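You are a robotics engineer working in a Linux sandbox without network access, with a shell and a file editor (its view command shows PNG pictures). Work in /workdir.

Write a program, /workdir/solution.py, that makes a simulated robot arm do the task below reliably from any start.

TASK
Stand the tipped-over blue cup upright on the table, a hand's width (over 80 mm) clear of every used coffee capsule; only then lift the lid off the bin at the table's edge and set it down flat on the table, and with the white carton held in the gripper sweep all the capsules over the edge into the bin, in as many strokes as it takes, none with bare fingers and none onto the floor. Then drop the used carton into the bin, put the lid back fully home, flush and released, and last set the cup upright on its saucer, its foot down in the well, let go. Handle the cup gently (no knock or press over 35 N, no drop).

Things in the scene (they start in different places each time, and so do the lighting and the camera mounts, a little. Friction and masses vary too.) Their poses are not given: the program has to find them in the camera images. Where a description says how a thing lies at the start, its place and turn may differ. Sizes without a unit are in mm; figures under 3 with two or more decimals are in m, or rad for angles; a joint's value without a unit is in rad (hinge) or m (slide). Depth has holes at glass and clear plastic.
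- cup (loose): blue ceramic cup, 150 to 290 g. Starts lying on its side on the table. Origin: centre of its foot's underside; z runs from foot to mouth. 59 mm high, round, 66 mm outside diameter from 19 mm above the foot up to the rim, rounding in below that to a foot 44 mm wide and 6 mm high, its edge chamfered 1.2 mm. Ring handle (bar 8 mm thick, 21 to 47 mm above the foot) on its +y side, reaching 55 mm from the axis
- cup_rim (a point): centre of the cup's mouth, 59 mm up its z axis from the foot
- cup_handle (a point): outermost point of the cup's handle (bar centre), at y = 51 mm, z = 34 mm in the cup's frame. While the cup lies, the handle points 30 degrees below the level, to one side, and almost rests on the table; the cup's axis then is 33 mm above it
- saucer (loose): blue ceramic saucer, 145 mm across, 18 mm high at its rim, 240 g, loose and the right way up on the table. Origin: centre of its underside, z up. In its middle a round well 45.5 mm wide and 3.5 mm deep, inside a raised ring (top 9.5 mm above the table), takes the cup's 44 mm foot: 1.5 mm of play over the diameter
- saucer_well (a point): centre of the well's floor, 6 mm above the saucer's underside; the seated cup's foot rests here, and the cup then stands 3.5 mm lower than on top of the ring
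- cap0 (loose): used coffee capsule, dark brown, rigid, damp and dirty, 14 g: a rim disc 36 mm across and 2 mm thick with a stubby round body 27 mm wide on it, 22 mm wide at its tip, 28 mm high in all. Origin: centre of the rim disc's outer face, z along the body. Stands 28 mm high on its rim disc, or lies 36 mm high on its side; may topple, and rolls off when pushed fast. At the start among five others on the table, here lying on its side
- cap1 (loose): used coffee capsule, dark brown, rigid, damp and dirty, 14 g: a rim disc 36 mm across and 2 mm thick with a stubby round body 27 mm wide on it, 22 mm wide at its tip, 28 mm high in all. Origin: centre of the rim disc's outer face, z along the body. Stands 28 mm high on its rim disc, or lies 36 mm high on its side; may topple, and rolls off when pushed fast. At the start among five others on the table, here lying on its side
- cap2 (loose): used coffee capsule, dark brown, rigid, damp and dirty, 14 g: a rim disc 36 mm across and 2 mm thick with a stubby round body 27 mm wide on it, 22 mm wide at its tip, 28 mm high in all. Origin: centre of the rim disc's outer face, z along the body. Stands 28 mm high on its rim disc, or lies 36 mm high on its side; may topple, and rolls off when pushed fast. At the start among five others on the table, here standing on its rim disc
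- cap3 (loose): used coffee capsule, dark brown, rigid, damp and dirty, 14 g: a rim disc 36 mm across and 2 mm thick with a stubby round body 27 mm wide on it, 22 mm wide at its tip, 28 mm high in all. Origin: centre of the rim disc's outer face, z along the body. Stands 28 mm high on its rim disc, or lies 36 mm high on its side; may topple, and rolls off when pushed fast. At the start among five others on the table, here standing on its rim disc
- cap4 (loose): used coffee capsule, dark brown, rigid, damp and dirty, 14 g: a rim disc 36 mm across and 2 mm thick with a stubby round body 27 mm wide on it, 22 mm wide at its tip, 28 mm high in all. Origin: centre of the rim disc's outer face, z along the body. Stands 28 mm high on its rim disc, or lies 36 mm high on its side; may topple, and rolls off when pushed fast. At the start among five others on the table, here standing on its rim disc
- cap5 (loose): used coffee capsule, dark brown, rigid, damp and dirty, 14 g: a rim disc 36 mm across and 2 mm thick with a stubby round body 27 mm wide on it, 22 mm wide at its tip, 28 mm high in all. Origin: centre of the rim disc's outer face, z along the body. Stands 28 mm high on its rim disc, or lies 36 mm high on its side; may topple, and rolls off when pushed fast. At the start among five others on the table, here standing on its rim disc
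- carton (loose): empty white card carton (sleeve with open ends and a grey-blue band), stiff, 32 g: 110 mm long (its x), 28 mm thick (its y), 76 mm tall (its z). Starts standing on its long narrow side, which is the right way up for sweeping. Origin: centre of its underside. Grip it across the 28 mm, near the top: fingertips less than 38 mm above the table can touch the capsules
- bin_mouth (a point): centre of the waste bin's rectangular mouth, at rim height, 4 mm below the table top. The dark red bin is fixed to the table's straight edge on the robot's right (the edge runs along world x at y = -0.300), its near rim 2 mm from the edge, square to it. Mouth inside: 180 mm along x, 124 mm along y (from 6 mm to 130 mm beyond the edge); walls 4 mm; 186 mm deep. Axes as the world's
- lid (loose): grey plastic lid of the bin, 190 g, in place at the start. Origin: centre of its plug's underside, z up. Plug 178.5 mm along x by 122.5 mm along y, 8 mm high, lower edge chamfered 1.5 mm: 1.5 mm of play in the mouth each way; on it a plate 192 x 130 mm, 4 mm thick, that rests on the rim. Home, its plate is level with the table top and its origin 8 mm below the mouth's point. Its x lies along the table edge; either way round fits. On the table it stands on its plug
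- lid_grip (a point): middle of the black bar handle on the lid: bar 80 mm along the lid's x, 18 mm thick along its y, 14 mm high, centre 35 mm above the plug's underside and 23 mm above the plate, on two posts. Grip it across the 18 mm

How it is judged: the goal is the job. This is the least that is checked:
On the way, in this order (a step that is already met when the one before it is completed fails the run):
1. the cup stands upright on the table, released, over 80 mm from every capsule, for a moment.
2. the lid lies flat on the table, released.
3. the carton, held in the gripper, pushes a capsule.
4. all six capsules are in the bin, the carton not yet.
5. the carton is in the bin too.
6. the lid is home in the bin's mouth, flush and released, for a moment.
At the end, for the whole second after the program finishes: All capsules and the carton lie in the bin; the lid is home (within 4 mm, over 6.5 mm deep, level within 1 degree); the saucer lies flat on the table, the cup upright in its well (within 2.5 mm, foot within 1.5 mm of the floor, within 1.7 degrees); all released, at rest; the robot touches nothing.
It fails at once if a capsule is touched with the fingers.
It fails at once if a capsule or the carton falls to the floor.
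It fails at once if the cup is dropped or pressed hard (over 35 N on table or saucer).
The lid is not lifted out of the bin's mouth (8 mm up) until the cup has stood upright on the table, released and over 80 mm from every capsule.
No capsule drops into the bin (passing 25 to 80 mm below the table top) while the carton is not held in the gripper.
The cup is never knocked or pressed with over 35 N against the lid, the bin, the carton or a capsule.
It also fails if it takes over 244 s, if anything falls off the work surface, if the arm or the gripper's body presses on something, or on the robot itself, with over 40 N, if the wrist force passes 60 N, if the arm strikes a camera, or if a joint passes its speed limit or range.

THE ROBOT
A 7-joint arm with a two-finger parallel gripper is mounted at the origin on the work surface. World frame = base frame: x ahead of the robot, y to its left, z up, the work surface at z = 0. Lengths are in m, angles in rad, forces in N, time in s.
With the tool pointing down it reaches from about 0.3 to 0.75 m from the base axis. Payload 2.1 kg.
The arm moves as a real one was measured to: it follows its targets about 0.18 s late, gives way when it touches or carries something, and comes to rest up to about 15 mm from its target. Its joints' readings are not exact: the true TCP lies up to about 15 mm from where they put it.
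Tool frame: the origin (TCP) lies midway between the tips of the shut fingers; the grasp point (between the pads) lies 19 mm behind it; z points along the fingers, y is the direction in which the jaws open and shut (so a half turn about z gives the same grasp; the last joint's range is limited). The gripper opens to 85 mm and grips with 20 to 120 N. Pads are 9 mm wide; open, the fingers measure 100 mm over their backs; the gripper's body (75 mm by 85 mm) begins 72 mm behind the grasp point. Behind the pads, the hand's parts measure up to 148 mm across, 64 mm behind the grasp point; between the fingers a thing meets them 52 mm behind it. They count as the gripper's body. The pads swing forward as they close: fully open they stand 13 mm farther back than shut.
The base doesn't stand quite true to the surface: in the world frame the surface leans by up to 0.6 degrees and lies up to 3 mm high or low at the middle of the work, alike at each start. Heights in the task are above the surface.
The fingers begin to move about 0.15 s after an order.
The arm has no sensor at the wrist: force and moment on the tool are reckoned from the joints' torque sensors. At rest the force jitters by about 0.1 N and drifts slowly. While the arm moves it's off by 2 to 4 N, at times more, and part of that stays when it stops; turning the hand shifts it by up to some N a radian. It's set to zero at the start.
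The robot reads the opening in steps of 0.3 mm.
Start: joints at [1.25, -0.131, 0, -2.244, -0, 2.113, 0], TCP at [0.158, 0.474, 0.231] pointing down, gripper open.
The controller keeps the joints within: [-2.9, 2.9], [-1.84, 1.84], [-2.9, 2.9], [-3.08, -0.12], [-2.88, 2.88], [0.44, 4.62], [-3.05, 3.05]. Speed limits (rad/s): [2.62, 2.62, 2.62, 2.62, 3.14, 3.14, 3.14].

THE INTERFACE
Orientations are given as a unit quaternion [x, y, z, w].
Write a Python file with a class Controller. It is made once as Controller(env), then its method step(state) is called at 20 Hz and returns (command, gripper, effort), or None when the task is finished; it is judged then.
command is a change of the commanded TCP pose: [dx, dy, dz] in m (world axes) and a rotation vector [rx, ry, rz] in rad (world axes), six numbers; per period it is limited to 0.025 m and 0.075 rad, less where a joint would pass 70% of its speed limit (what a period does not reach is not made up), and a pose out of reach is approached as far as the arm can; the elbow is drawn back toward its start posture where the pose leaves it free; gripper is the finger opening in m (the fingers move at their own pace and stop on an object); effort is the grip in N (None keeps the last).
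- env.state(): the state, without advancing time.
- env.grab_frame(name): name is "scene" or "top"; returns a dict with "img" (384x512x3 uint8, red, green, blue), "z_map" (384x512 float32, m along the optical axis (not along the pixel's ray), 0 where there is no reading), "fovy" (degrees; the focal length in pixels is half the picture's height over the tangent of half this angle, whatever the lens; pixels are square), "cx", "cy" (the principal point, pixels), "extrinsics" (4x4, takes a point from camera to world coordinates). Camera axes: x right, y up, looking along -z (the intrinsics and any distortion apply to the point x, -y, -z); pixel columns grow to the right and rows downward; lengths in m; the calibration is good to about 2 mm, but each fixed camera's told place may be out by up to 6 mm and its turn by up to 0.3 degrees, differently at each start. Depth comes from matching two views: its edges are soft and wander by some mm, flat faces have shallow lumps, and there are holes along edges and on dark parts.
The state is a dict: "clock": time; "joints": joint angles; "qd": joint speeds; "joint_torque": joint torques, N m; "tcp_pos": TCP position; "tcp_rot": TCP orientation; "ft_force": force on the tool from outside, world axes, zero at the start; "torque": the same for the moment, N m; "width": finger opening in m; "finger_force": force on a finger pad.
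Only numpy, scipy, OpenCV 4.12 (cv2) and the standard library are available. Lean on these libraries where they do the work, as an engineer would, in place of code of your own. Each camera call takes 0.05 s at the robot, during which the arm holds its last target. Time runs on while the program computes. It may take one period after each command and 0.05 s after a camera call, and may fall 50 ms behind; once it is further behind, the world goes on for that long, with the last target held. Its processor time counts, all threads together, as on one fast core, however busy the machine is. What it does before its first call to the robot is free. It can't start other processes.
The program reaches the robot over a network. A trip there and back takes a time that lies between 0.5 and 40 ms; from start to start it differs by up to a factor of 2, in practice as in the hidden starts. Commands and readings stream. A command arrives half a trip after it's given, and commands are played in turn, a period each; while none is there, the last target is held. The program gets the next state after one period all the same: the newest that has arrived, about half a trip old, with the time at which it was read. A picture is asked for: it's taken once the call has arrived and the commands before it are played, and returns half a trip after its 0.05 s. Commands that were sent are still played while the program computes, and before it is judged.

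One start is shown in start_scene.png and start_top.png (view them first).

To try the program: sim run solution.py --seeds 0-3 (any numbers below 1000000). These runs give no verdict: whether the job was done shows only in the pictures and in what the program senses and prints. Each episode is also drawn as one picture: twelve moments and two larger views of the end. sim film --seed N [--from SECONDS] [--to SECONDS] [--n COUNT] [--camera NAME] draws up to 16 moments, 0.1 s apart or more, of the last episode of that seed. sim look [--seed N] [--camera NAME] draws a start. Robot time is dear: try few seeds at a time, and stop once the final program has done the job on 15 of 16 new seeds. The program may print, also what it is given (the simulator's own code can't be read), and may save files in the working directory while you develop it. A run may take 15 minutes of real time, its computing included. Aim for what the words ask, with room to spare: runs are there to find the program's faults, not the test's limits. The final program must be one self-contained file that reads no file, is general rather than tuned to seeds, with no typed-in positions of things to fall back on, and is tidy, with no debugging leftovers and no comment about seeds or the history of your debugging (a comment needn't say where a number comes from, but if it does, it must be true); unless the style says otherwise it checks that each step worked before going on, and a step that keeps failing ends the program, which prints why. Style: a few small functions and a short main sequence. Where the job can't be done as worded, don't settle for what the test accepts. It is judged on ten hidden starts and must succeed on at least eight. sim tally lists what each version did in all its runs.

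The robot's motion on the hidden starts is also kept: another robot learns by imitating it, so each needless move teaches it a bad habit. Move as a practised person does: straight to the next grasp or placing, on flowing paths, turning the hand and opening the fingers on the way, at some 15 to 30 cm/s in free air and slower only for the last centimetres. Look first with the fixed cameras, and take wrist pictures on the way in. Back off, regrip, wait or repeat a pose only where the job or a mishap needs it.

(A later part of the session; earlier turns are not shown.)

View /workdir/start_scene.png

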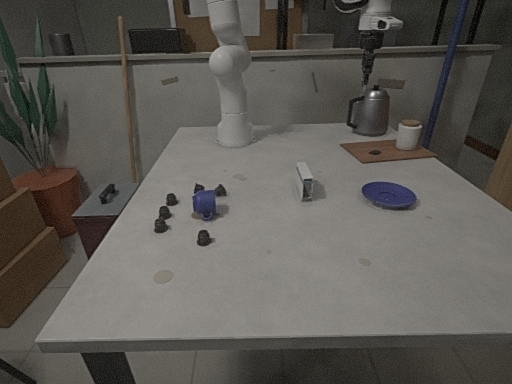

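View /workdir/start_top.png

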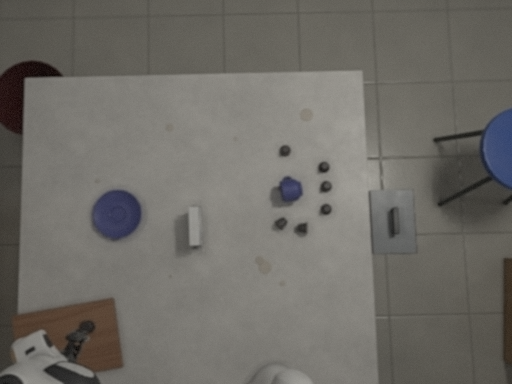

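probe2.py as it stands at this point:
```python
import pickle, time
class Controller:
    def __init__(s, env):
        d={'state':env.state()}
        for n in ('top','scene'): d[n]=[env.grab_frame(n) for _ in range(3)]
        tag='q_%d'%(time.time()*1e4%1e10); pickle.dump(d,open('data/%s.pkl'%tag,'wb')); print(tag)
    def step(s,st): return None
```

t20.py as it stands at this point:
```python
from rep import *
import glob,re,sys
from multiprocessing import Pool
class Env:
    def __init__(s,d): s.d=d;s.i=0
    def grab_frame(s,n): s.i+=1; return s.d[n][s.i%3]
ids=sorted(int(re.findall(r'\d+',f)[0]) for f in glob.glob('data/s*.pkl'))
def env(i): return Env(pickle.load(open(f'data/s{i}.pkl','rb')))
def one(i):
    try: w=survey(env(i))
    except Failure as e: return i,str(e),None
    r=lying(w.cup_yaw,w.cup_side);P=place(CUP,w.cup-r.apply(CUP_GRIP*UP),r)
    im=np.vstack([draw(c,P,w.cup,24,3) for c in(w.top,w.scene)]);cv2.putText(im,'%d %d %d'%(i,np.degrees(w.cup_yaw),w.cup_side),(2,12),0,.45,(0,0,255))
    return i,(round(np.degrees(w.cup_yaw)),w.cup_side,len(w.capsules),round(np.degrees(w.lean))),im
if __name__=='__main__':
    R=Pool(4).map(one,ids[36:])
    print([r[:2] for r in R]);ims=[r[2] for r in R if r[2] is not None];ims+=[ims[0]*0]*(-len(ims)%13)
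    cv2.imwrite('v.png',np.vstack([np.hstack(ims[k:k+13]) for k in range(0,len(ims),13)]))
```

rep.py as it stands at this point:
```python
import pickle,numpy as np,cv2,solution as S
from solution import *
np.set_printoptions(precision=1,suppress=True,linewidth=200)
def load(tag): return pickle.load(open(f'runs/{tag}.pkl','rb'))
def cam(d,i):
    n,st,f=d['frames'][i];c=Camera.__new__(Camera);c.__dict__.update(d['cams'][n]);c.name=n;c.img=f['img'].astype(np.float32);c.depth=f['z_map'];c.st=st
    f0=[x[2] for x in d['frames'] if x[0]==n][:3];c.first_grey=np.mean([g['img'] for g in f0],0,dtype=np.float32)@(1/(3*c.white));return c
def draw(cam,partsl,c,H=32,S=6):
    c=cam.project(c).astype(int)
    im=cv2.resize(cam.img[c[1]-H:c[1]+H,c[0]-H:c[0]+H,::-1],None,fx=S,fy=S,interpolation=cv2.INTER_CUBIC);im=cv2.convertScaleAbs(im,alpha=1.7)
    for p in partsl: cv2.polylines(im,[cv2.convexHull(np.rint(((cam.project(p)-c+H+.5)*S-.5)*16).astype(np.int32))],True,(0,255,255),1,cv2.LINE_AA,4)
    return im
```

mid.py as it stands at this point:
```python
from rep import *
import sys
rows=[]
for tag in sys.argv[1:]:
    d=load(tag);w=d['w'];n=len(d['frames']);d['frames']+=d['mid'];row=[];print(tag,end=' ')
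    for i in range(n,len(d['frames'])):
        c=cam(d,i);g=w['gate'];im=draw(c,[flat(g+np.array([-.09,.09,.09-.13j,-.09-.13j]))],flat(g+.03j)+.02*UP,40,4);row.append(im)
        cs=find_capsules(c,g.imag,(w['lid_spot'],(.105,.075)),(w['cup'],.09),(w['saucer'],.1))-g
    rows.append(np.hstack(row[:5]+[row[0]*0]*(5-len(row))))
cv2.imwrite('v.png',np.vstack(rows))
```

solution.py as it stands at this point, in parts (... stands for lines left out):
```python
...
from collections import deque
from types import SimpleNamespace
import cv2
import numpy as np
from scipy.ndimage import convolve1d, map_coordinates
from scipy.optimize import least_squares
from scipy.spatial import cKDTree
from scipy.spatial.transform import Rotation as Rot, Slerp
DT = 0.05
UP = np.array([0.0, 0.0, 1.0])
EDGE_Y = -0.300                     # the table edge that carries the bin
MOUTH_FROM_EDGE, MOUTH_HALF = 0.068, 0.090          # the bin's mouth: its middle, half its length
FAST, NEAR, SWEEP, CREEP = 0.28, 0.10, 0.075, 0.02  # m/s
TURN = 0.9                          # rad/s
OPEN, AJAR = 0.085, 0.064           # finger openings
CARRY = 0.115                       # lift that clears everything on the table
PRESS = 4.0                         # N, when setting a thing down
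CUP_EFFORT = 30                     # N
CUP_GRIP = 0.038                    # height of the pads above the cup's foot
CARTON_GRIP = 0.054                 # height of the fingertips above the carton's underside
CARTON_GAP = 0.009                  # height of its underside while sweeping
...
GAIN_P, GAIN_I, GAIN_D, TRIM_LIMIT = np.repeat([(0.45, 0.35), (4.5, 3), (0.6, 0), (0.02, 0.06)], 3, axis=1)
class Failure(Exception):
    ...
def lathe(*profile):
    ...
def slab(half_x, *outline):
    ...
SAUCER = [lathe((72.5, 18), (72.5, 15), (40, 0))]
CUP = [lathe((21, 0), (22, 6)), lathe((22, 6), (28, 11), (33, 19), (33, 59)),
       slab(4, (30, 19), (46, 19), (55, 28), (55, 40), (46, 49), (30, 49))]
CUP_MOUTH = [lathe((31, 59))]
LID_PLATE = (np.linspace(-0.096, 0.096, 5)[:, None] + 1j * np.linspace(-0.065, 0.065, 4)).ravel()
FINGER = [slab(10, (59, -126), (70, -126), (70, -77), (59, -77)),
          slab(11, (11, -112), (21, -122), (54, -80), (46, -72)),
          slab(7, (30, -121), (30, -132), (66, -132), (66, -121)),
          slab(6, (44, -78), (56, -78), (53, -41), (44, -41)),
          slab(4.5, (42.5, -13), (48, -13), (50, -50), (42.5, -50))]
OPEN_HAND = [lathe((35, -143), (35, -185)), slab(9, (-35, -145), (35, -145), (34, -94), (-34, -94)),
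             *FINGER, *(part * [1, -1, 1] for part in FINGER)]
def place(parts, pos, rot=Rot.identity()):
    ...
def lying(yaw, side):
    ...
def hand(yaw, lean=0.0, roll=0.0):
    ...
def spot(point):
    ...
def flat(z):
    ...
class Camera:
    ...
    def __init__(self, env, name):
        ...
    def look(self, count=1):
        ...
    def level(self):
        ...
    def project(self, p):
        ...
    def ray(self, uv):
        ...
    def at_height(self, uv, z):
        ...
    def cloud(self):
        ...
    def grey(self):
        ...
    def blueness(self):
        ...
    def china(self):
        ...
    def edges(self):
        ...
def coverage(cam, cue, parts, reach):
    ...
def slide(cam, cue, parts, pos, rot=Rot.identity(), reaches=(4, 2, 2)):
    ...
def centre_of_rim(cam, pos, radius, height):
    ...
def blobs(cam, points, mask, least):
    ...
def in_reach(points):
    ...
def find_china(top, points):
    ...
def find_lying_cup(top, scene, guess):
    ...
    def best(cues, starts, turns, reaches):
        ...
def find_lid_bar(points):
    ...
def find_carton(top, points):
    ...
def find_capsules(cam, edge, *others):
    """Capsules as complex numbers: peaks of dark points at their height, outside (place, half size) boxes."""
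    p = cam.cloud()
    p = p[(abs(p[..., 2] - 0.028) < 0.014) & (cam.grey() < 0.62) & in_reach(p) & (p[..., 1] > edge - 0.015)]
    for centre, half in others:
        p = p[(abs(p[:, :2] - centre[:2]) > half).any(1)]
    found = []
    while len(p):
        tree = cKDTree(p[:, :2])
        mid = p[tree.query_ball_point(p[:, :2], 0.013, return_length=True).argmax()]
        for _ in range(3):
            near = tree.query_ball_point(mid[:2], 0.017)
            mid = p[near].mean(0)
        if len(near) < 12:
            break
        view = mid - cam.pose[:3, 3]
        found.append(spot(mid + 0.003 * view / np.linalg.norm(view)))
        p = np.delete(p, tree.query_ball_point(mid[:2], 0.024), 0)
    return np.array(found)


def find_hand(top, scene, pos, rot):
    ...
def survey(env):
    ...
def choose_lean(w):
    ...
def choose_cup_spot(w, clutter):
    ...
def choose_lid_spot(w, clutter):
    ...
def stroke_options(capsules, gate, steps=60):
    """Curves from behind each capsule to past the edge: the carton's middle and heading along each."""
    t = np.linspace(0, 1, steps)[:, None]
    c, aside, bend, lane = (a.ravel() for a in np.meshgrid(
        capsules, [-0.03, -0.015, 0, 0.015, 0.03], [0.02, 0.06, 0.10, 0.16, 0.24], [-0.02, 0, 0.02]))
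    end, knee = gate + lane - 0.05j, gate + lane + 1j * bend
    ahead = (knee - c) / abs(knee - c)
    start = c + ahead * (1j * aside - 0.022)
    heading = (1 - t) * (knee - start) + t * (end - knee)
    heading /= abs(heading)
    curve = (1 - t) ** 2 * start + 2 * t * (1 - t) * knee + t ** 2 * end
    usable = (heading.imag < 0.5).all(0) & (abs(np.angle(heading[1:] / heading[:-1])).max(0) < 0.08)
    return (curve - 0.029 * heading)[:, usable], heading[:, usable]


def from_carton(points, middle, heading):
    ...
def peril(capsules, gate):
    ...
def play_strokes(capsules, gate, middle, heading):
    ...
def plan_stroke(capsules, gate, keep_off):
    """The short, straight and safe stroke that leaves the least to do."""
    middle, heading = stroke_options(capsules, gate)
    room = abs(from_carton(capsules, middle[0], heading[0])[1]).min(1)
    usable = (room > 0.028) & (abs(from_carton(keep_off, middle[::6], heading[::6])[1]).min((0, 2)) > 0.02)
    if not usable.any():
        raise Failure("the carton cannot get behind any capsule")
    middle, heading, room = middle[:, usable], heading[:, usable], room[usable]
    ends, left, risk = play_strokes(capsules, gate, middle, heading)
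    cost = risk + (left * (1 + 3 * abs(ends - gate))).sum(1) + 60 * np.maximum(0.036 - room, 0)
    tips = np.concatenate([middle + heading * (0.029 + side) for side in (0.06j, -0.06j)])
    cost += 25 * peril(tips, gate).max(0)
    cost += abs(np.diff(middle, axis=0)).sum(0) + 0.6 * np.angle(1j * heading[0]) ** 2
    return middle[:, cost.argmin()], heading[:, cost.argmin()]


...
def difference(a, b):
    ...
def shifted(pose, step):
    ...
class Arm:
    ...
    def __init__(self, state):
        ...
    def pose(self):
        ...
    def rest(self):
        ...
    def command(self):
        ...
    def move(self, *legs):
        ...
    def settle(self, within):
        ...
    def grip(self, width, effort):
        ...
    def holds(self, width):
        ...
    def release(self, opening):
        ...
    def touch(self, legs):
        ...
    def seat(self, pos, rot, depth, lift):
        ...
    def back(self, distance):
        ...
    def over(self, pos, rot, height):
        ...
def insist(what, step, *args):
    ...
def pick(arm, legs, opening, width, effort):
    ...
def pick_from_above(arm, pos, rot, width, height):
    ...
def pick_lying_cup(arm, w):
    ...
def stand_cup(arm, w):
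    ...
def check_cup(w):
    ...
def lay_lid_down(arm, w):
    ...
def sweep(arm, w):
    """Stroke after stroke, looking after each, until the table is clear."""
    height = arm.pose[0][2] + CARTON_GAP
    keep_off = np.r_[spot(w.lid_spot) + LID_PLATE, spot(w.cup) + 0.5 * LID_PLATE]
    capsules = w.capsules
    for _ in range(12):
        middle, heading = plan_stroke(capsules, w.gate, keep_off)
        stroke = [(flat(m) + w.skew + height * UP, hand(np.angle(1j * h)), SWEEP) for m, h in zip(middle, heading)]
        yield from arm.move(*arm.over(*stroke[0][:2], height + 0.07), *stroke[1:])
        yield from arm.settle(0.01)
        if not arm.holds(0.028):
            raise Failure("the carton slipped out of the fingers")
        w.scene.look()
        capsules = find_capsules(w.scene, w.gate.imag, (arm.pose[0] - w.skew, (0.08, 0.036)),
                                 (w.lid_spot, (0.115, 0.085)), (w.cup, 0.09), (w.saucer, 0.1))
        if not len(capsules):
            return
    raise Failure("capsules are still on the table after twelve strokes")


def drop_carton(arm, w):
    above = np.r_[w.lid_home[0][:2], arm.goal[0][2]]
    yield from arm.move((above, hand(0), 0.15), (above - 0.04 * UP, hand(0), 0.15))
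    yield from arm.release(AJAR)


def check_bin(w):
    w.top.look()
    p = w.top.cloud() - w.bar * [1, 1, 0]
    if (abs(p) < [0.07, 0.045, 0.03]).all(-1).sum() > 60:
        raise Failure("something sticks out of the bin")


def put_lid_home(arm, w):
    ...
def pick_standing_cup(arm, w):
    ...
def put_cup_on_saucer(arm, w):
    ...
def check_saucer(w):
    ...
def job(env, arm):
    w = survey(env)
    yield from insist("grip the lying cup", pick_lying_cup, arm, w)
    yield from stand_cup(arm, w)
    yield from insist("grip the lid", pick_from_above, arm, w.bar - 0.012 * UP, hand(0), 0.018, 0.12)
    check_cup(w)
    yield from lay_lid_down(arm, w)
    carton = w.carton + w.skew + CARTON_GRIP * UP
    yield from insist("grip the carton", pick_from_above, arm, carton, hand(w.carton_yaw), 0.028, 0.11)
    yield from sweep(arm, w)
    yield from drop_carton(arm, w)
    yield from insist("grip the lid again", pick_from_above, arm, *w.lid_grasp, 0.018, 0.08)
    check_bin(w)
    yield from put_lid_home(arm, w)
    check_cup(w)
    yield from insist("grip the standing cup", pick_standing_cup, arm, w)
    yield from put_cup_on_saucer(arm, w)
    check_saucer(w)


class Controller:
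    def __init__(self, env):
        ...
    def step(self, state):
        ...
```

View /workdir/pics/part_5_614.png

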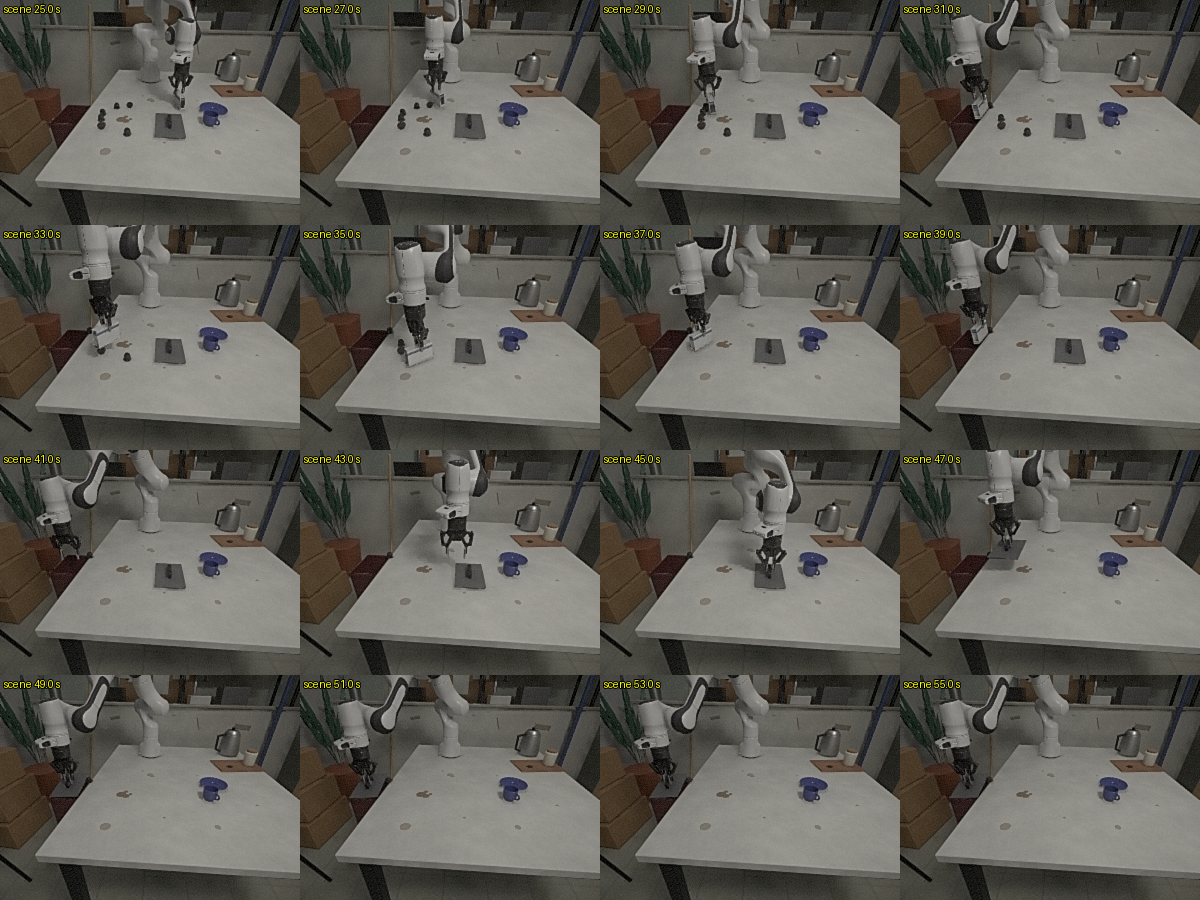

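```bash
cd /workdir; sim film --seed 614 --from 28.2 --to 31.2 --n 16 --camera scene; sim film --seed 614 --from 27 --to 34 --n 4 --camera top; sim run probe2.py --seeds 600-615 > probe2.log; python3 - <<'E'
import re,os
t=open('probe2.log').read()
for s,tag in re.findall(r'seed (\d+): ran.*?(q_\d+)',t,re.S): os.rename(f'data/{tag}.pkl',f'data/s{s}.pkl')
E
cat > t30.py <<'E'
from t20 import *
ims=[]
for i in range(600,616):
    w=survey(env(i));g=w.gate;c=w.capsules;k=np.r_[spot(w.lid_spot)+LID_PLATE,spot(w.cup_spot)+.5*LID_PLATE]
    im=np.full((330,330,3),255,np.uint8);px=lambda z:np.rint(np.c_[(z.real-g.real)*650+165,300-(z.imag-g.imag)*650]).astype(np.int32)
    cv2.polylines(im,[px(g+np.array([-.3,.3]))],0,(0,0,0));cv2.polylines(im,[px(g+np.array([-.09,.09]))],0,(0,0,255),3)
    for p in px(c): cv2.circle(im,tuple(p),11,(90,40,0),2)
    for col in((0,170,0),(200,100,0),(0,120,220),(150,0,150)):
        if not len(c): break
        m,h=plan_stroke(c,g,k)
        for j in range(0,60,6): cv2.polylines(im,[px(m[j]+h[j]*np.array([.014+.055j,.014-.055j]))],0,col)
        e,left,_=play_strokes(c,g,m[:,None],h[:,None]);print(i,'lane %.0f'%((m[-1]-g).real*1e3),'exit x',((e-g).real[~left]*1e3).round());c=e[left]
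    cv2.putText(im,str(i),(2,12),0,.4,(0,0,0));im[:,-1]=0;im[-1]=0;ims.append(im)
cv2.imwrite('v.png',np.vstack([np.hstack(ims[k:k+4]) for k in range(0,16,4)]))
E
python3 t30.py; ls -t pics | grep part | head -2
```

View /workdir/v.png

```text
picture: /workdir/pics/part_6_614.png
picture: /workdir/pics/part_7_614.png
600 lane 0 exit x [  5.  42. -31.]
600 lane 0 exit x [-39.  -2.  35.]
601 lane 0 exit x [-25.  47.  11.]
601 lane -20 exit x [-23.  21.]
601 lane -20 exit x [8.]
602 lane 0 exit x [-33.   3.  39.]
602 lane 0 exit x [ 42.   5. -31.]
603 lane 0 exit x [ -5.  30. -42.]
603 lane 0 exit x [  8. -29.  45.]
604 lane 0 exit x [ 30.  -6. -42.]
604 lane 0 exit x [-34.  40.   3.]
605 lane 0 exit x [ 45.   9. -27.]
605 lane 0 exit x [-5. 31.]
605 lane -20 exit x [13.]
606 lane 0 exit x [  7. -29.  43.]
606 lane 0 exit x [-35.   1.  38.]
607 lane 0 exit x [  3.  39. -33.]
607 lane 0 exit x [-34.   3.  39.]
608 lane 0 exit x [-32.   4.  40.]
608 lane 0 exit x [28. -8.]
608 lane -20 exit x [11.]
609 lane 0 exit x [-38.  35.  -1.]
609 lane 0 exit x [ 40.   3. -33.]
610 lane 0 exit x [ 27. -23.]
610 lane 0 exit x [-46.  27. -10.]
610 lane 0 exit x [20.]
611 lane 0 exit x [-34.  38.   2.]
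611 lane 0 exit x [  8.  44. -29.]
612 lane 0 exit x [ -2.  34. -38.]
612 lane -20 exit x [ 23. -14.]
612 lane -20 exit x [4.]
613 lane 0 exit x [-13.  23.]
613 lane -20 exit x [ 21. -16.]
613 lane -20 exit x [ 15. -33.]
614 lane 0 exit x [-38.  35.  -2.]
614 lane 0 exit x [-28.  46.   9.]
615 lane 0 exit x [-35.   1.  37.]
615 lane 0 exit x [ 32. -40.  -4.]
part_7_614.png
part_6_614.png
```

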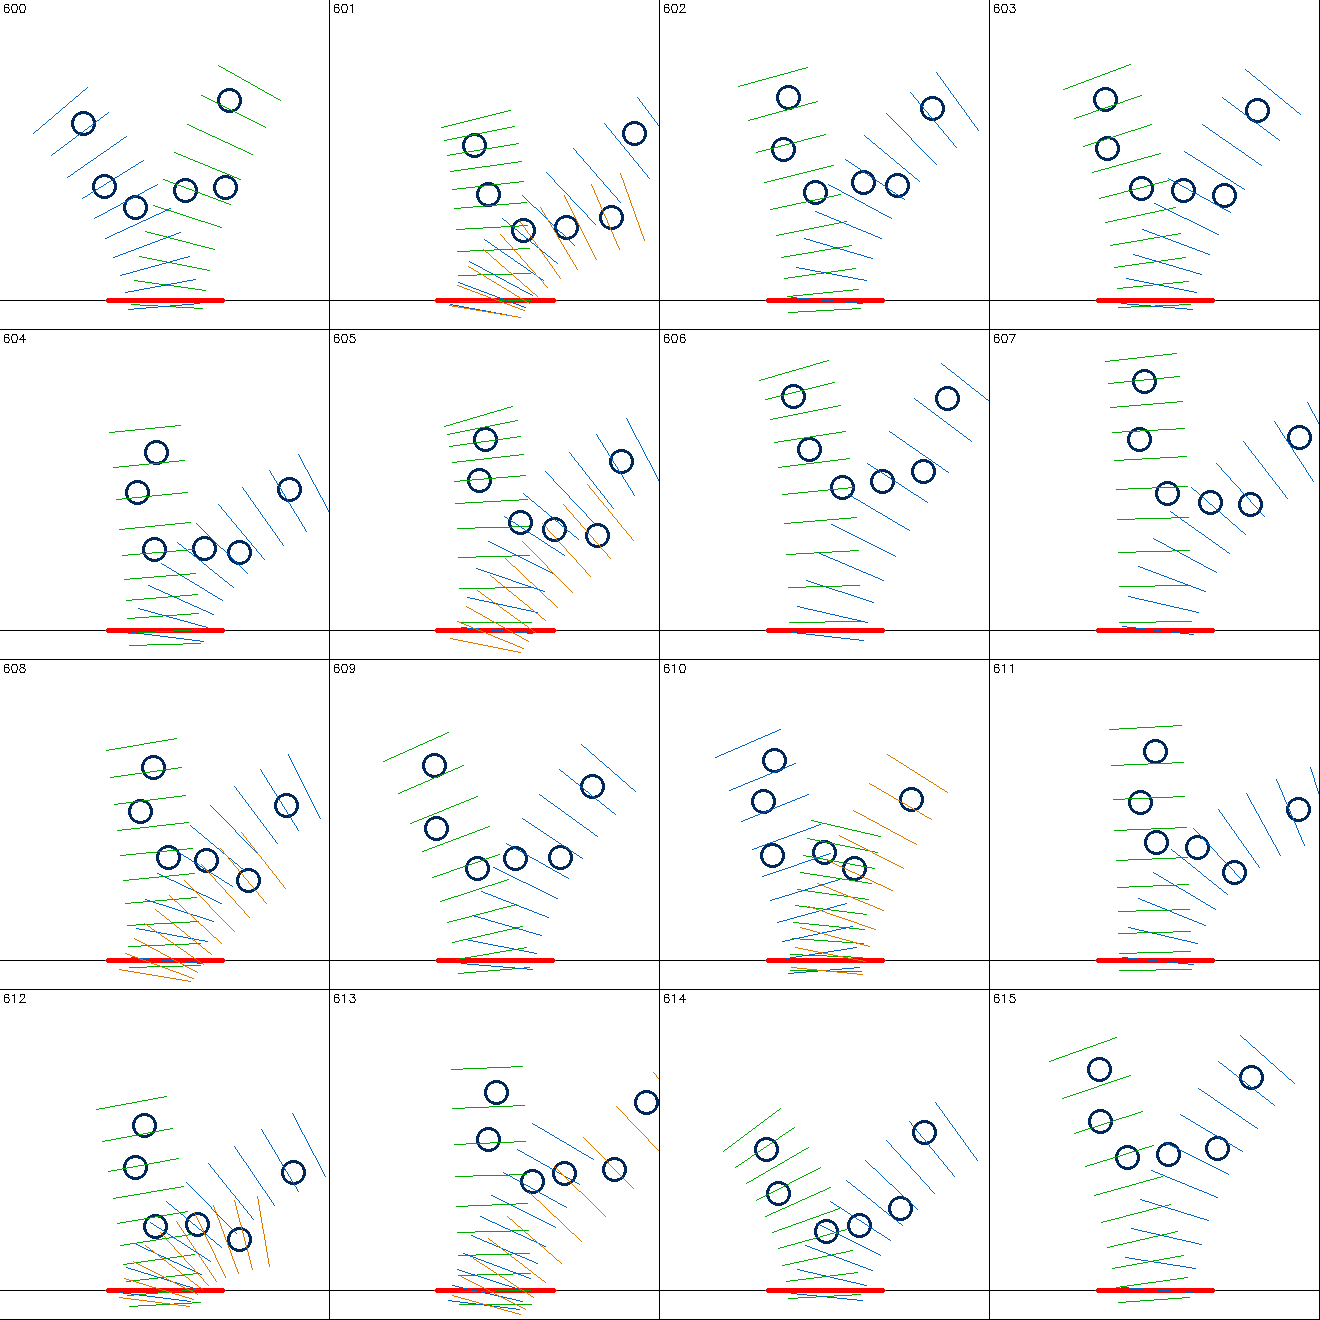

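View /workdir/pics/part_6_614.png

View /workdir/pics/part_7_614.png

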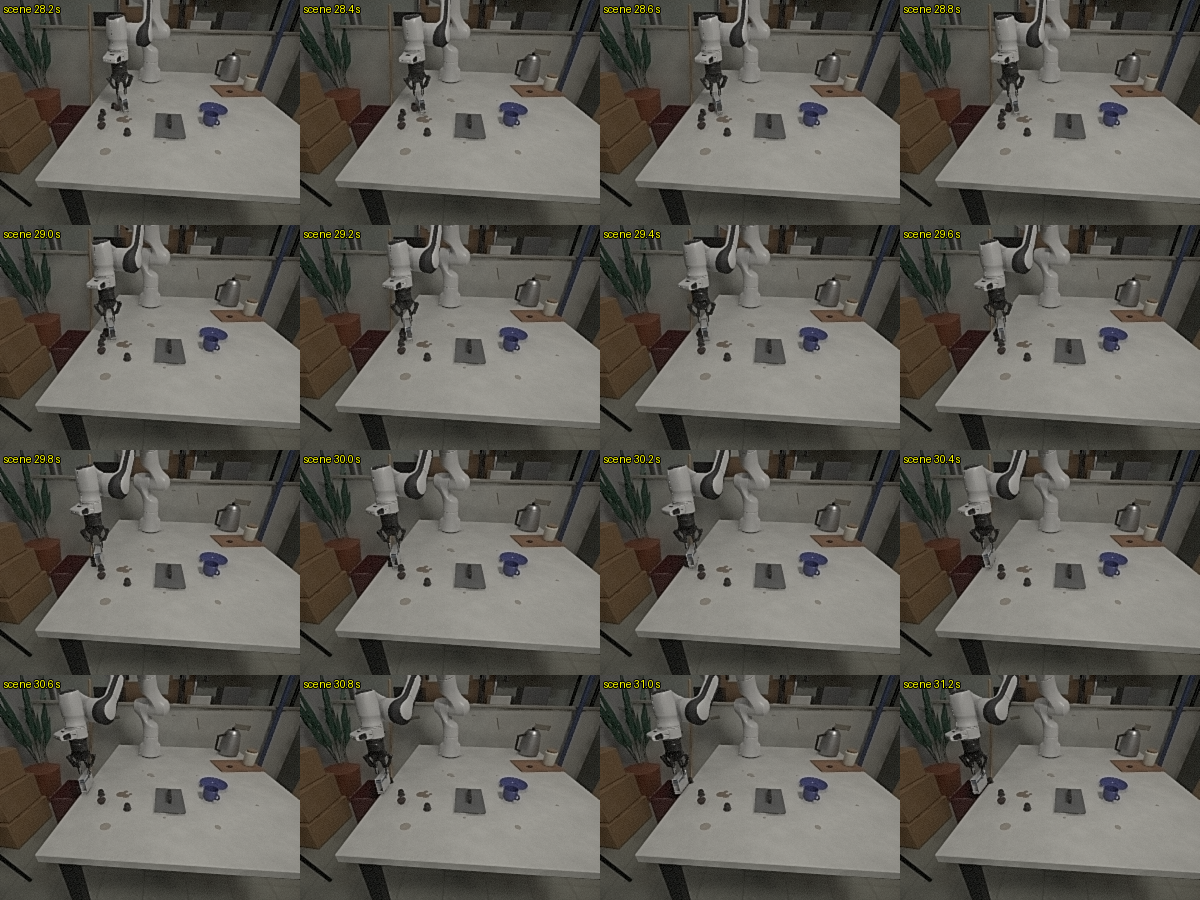

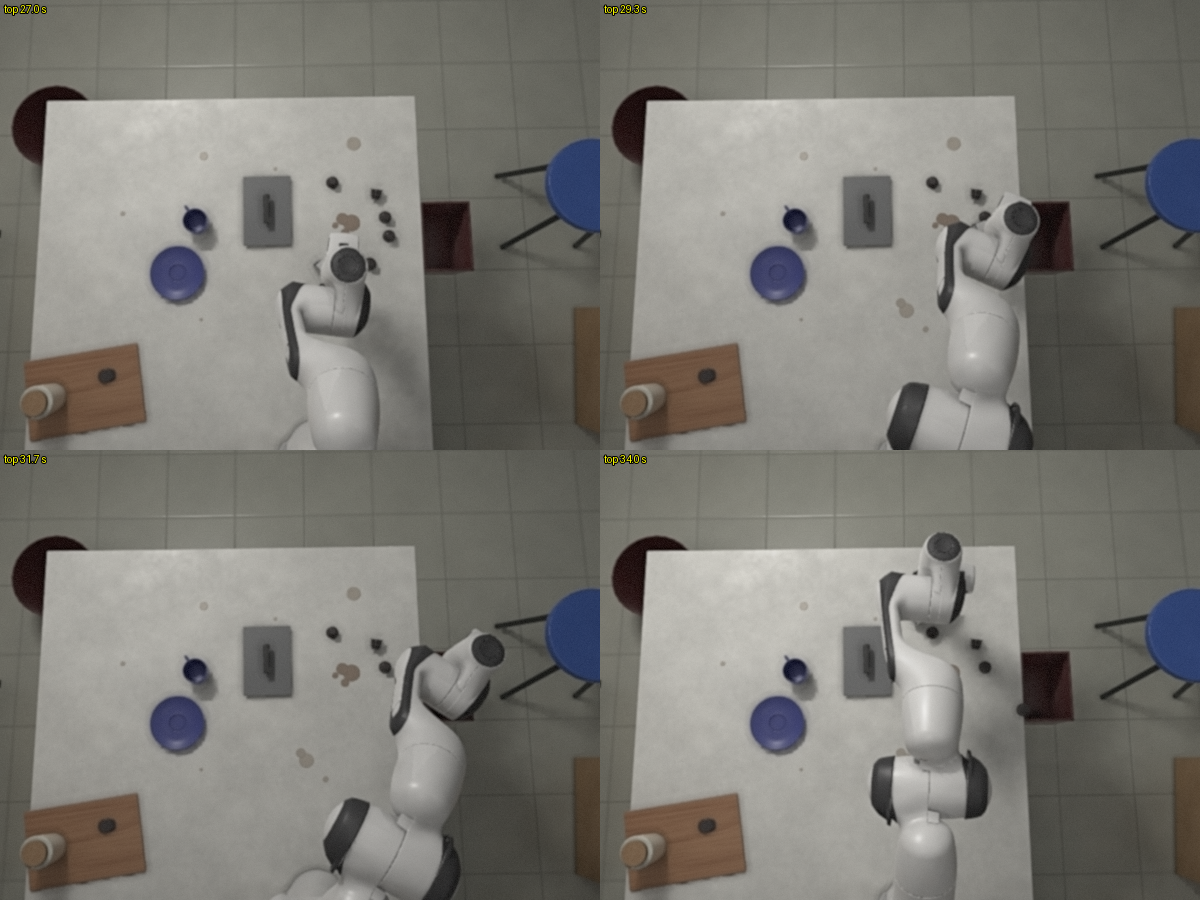

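```bash
cd /workdir; cat > t31.py <<'E'
from rep import *
import glob,os
n=0;N=0
for f in sorted(glob.glob('runs/*'),key=os.path.getmtime):
    d=load(f[5:-4]);w=d['w']
    if 'gate' not in w or f[5:-4]<'2195' or f[5:-4]=='221229503': continue
    g=w['gate'];P=d['plans'];N+=len(P)
    for (c,(m,h)),(c2,_) in zip(P,P[1:]):
        e,left,_=play_strokes(c,g,m[:,None],h[:,None])
        for x in c2:
            if abs(x-c).min()>.025:
                loc=(x-m)/h;k=abs(loc.real).argmin();print(f[5:-4],'planned',(~left).sum(),'shed at',np.round((x-g)*1e3),'lateral %.0f'%(loc[k].imag*1e3),'moved %.0f'%(abs(x-c).min()*1e3));n+=1
print(n,N)
E
python3 t31.py; python3 mid.py $(ls -tr runs | tail -13 | sed 's/.pkl//' | grep -v 2234) 
```

View /workdir/v.png

```text
219661551 planned 3 shed at (40+103j) lateral 68 moved 31
219679928 planned 3 shed at (-82+186j) lateral -64 moved 91
220408040 planned 1 shed at (154+128j) lateral 75 moved 79
221179129 planned 3 shed at 173j lateral -69 moved 65
221715285 planned 3 shed at (61+127j) lateral 83 moved 47
221715285 planned 3 shed at (-47+68j) lateral -69 moved 123
221746126 planned 3 shed at (-113+109j) lateral -69 moved 122
222768553 planned 3 shed at (161+125j) lateral 76 moved 37
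222773767 planned 3 shed at (-47+90j) lateral -67 moved 110
9 61
221712621 221715285 221746126 222761314 222768553 222773767 222780863 224771426 225092786 225097863 225098860
```

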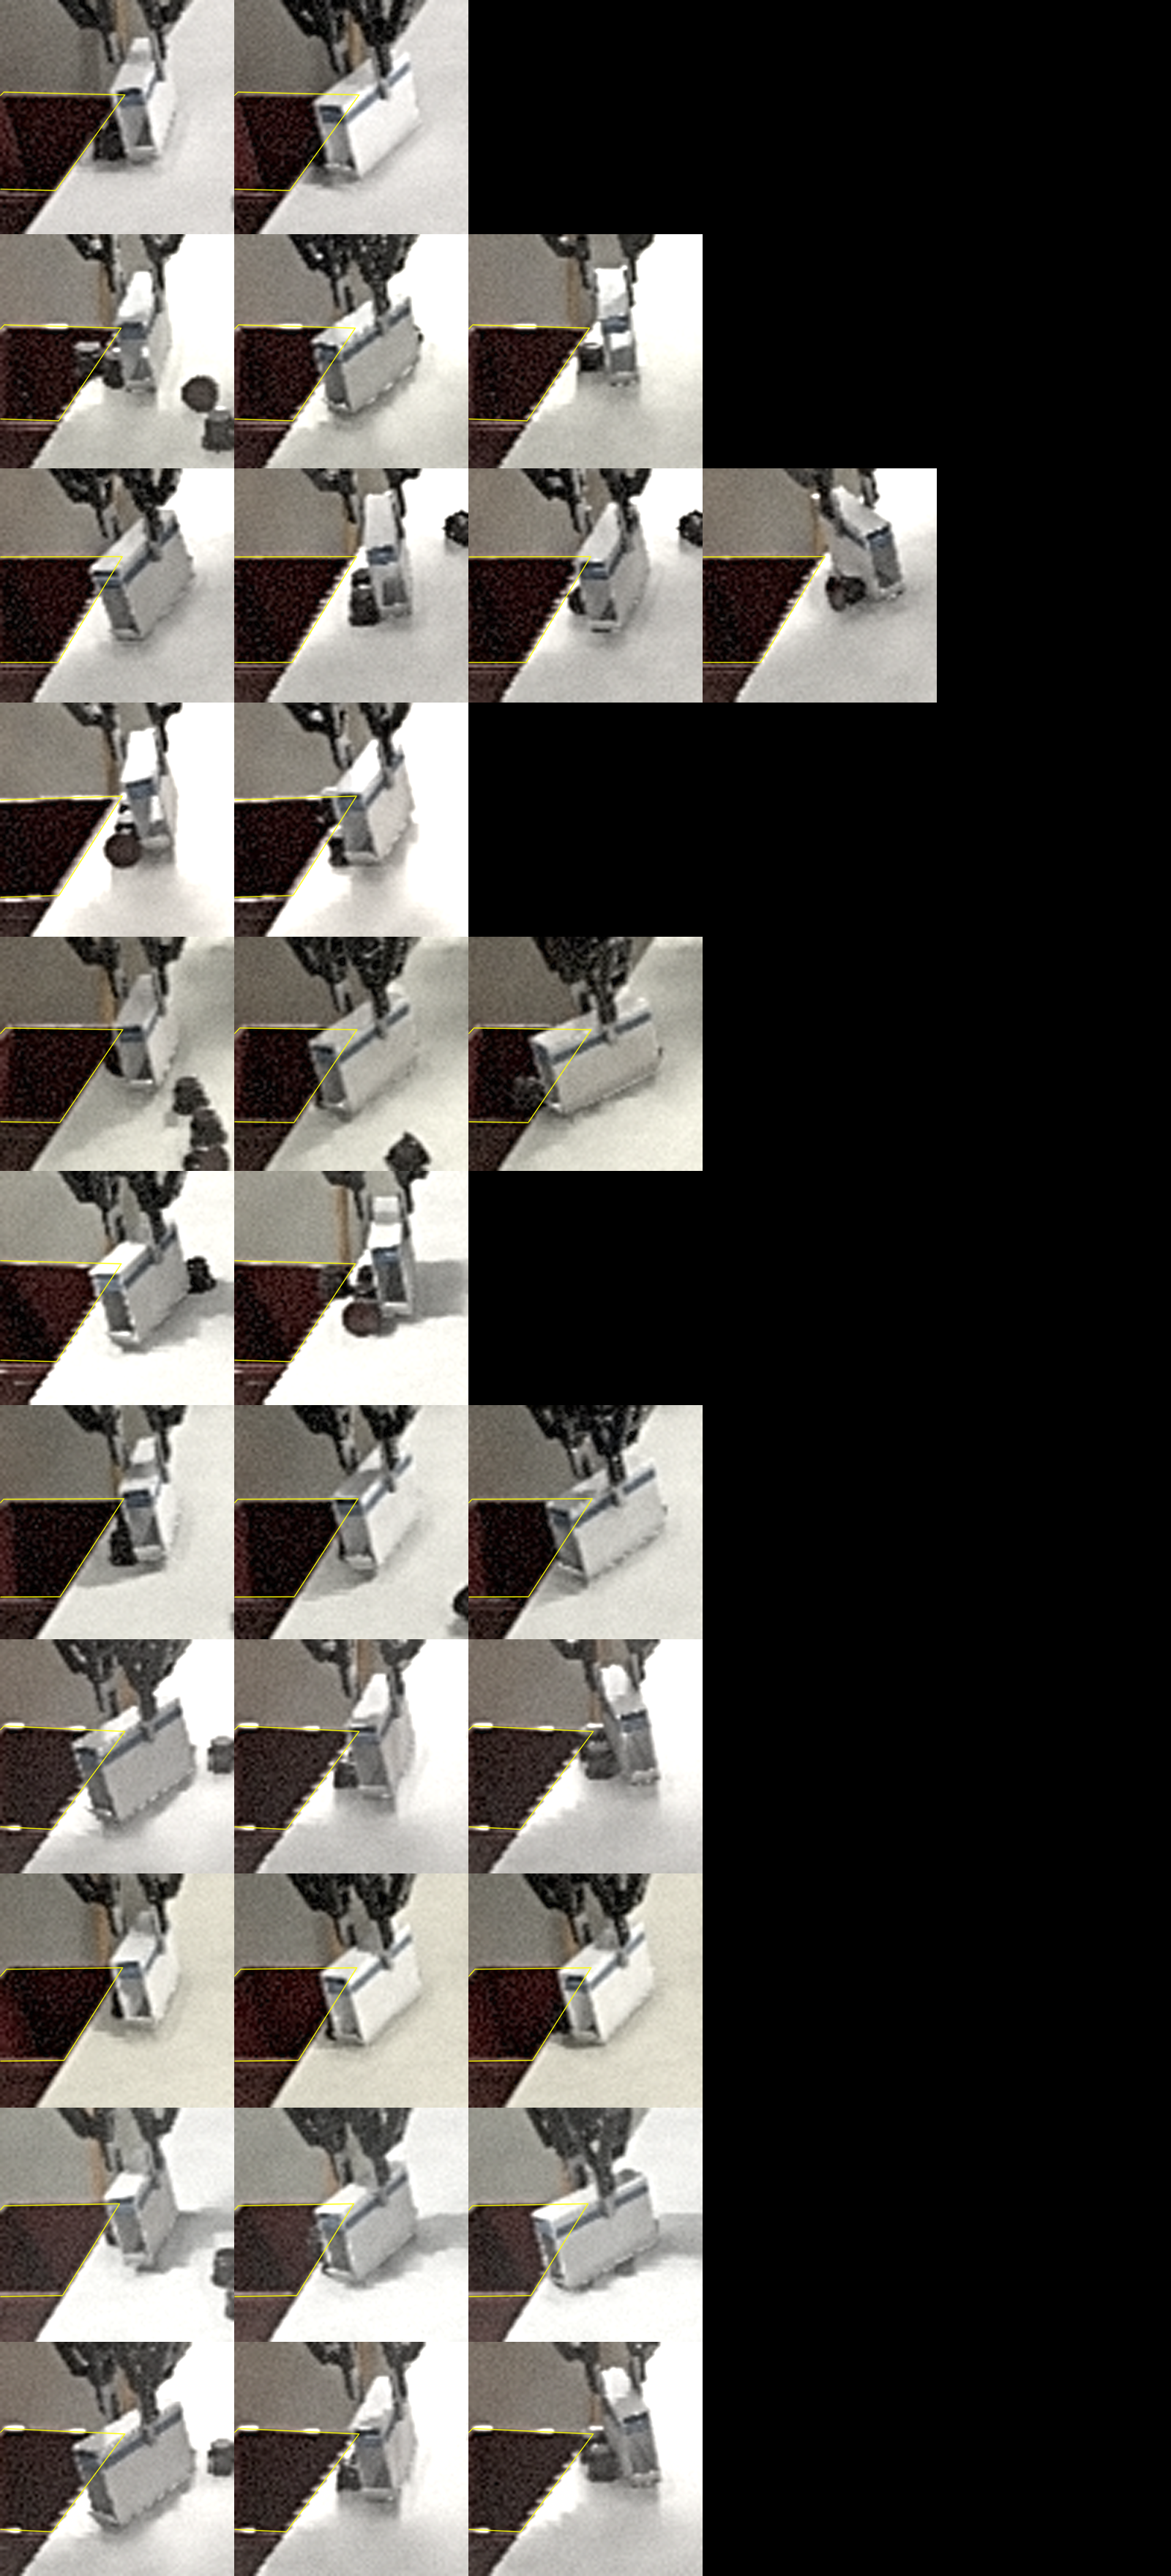

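```bash
cd /workdir; cp solution.py old_v8.py; python3 - <<'E'
s=open('solution.py').read()
def rep(a,b):
    global s
    assert s.count(a)==1,a
    s=s.replace(a,b)
rep('''    end, knee = gate + lane - 0.05j, gate + lane + 1j * bend
''','''    bend += np.clip((c - gate).imag - 0.055, -0.06, 0)  # a capsule at the very edge can be pushed straight over
    end, knee = gate + lane - 0.05j, gate + lane + 1j * bend
''')
rep('''for side in (0.06j, -0.06j)])
    cost += 25 * peril(tips, gate).max(0)''','''for side in (0.07j, -0.07j)])
    cost += 50 * peril(tips, gate).max(0)  # where a capsule that slips off would lie''')
rep('''    height = arm.pose[0][2] + CARTON_GAP
''','''    height = arm.pose[0][2] + CARTON_GAP
    over_bin = np.r_[w.lid_home[0][:2], height], hand(0), 0.15  # there the carton does not hide the edge
''')
rep("height + 0.07), *stroke[1:])","height + 0.07), *stroke[1:], over_bin)")
rep('''        capsules = find_capsules(w.scene, w.gate.imag, (arm.pose[0] - w.skew, (0.08, 0.036)),
                                 (w.lid_spot, (0.115, 0.085)), (w.cup, 0.09), (w.saucer, 0.1))
''','''        capsules = find_capsules(w.scene, w.gate.imag, (w.lid_spot, (0.115, 0.085)), (w.cup, 0.09), (w.saucer, 0.1))
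''')
rep("p[..., 1] > edge - 0.015","p[..., 1] > edge - 0.02")
rep('''def drop_carton(arm, w):
    above = np.r_[w.lid_home[0][:2], arm.goal[0][2]]
    yield from arm.move((above, hand(0), 0.15), (above - 0.04 * UP, hand(0), 0.15))
''','''def drop_carton(arm):
    yield from arm.move((arm.goal[0] - 0.04 * UP, hand(0), 0.15))
''')
rep("drop_carton(arm, w)","drop_carton(arm)")
rep('''    p = w.top.cloud() - w.bar * [1, 1, 0]
    if (abs(p) < [0.07, 0.045, 0.03]).all(-1).sum() > 60:
        raise Failure("something sticks out of the bin")''','''    if (abs(w.top.cloud() - w.bar - 0.015 * UP) < [0.11, 0.095, 0.024]).all(-1).sum() > 30:
        raise Failure("something sticks out of the bin or lies at its rim")''')
open('solution.py','w').write(s)
E
awk 'length>120' solution.py
cat > t32.py <<'E'
from t20 import *
import old_v8 as O,os
def one(i):
    w=survey(env(i));g=w.gate;k=np.r_[spot(w.lid_spot)+LID_PLATE,spot(w.cup_spot)+.5*LID_PLATE];o=[]
    for M in(O,S):
        c=w.capsules;n=0;off=0;ex=0
        while len(c) and n<8:
            m,h=M.plan_stroke(c,g,k);e,left,_=play_strokes(c,g,m[:,None],h[:,None]);n+=1;off+=abs((m[-1]-g).real)>.01;ex=max([ex,*abs((e-g).real[~left])]);c=e[left]
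        o+=[n,off,ex*1e3]
    return o
if __name__=='__main__':
    R=np.array(Pool(4).map(one,ids[::2]));print(R.mean(0).round(2).tolist(),R.max(0))
    ims=[];g=.5-.3j;k=np.array([.3+.2j])
    for y in(-.01,.005,.03,.06):
      for x in(-.12,-.09,-.07,-.03,.05,.08):
        c=np.array([g+x+1j*y]);im=np.full((230,300,3),255,np.uint8);px=lambda z:np.rint(np.c_[(z.real-g.real)*650+150,160-(z.imag-g.imag)*650]).astype(np.int32)
        cv2.polylines(im,[px(g+np.array([-.3,.3]))],0,(0,0,0));cv2.polylines(im,[px(g+np.array([-.09,.09]))],0,(0,0,255),3);cv2.circle(im,tuple(px(c)[0]),11,(90,40,0),2)
        try:
            m,h=plan_stroke(c,g,k)
            for j in range(0,60,6): cv2.polylines(im,[px(m[j]+h[j]*np.array([.014+.055j,.014-.055j]))],0,(0,170,0) if j else (255,0,0))
            cv2.polylines(im,[px(m+.029*h)],0,(0,0,0))
        except Failure: pass
        im[:,-1]=0;im[-1]=0;ims.append(im)
    cv2.imwrite('v.png',np.vstack([np.hstack(ims[k:k+6]) for k in range(0,24,6)]))
    o=[]
    for f in sorted(glob.glob('runs/*'),key=os.path.getmtime):
        d=load(f[5:-4]);w=d['w'];k=[i for i,x in enumerate(d['frames']) if x[0]=='top']
        if len(k)>9 and 'cams' in d: o.append(int((abs(cam(d,k[6]).cloud()-w['bar']-.015*UP)<[.11,.095,.024]).all(-1).sum()))
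    print(o)
E
python3 t32.py
```

View /workdir/v.png

```text
[2.43, 0.36, 41.87, 2.45, 0.26, 41.36] [ 3.   2.  49.7  3.   2.  49.7]
[0, 0, 0, 0, 0, 0, 2, 0, 0, 0, 0, 0, 1, 0, 0, 0, 0, 0, 0, 0, 0, 0]
```

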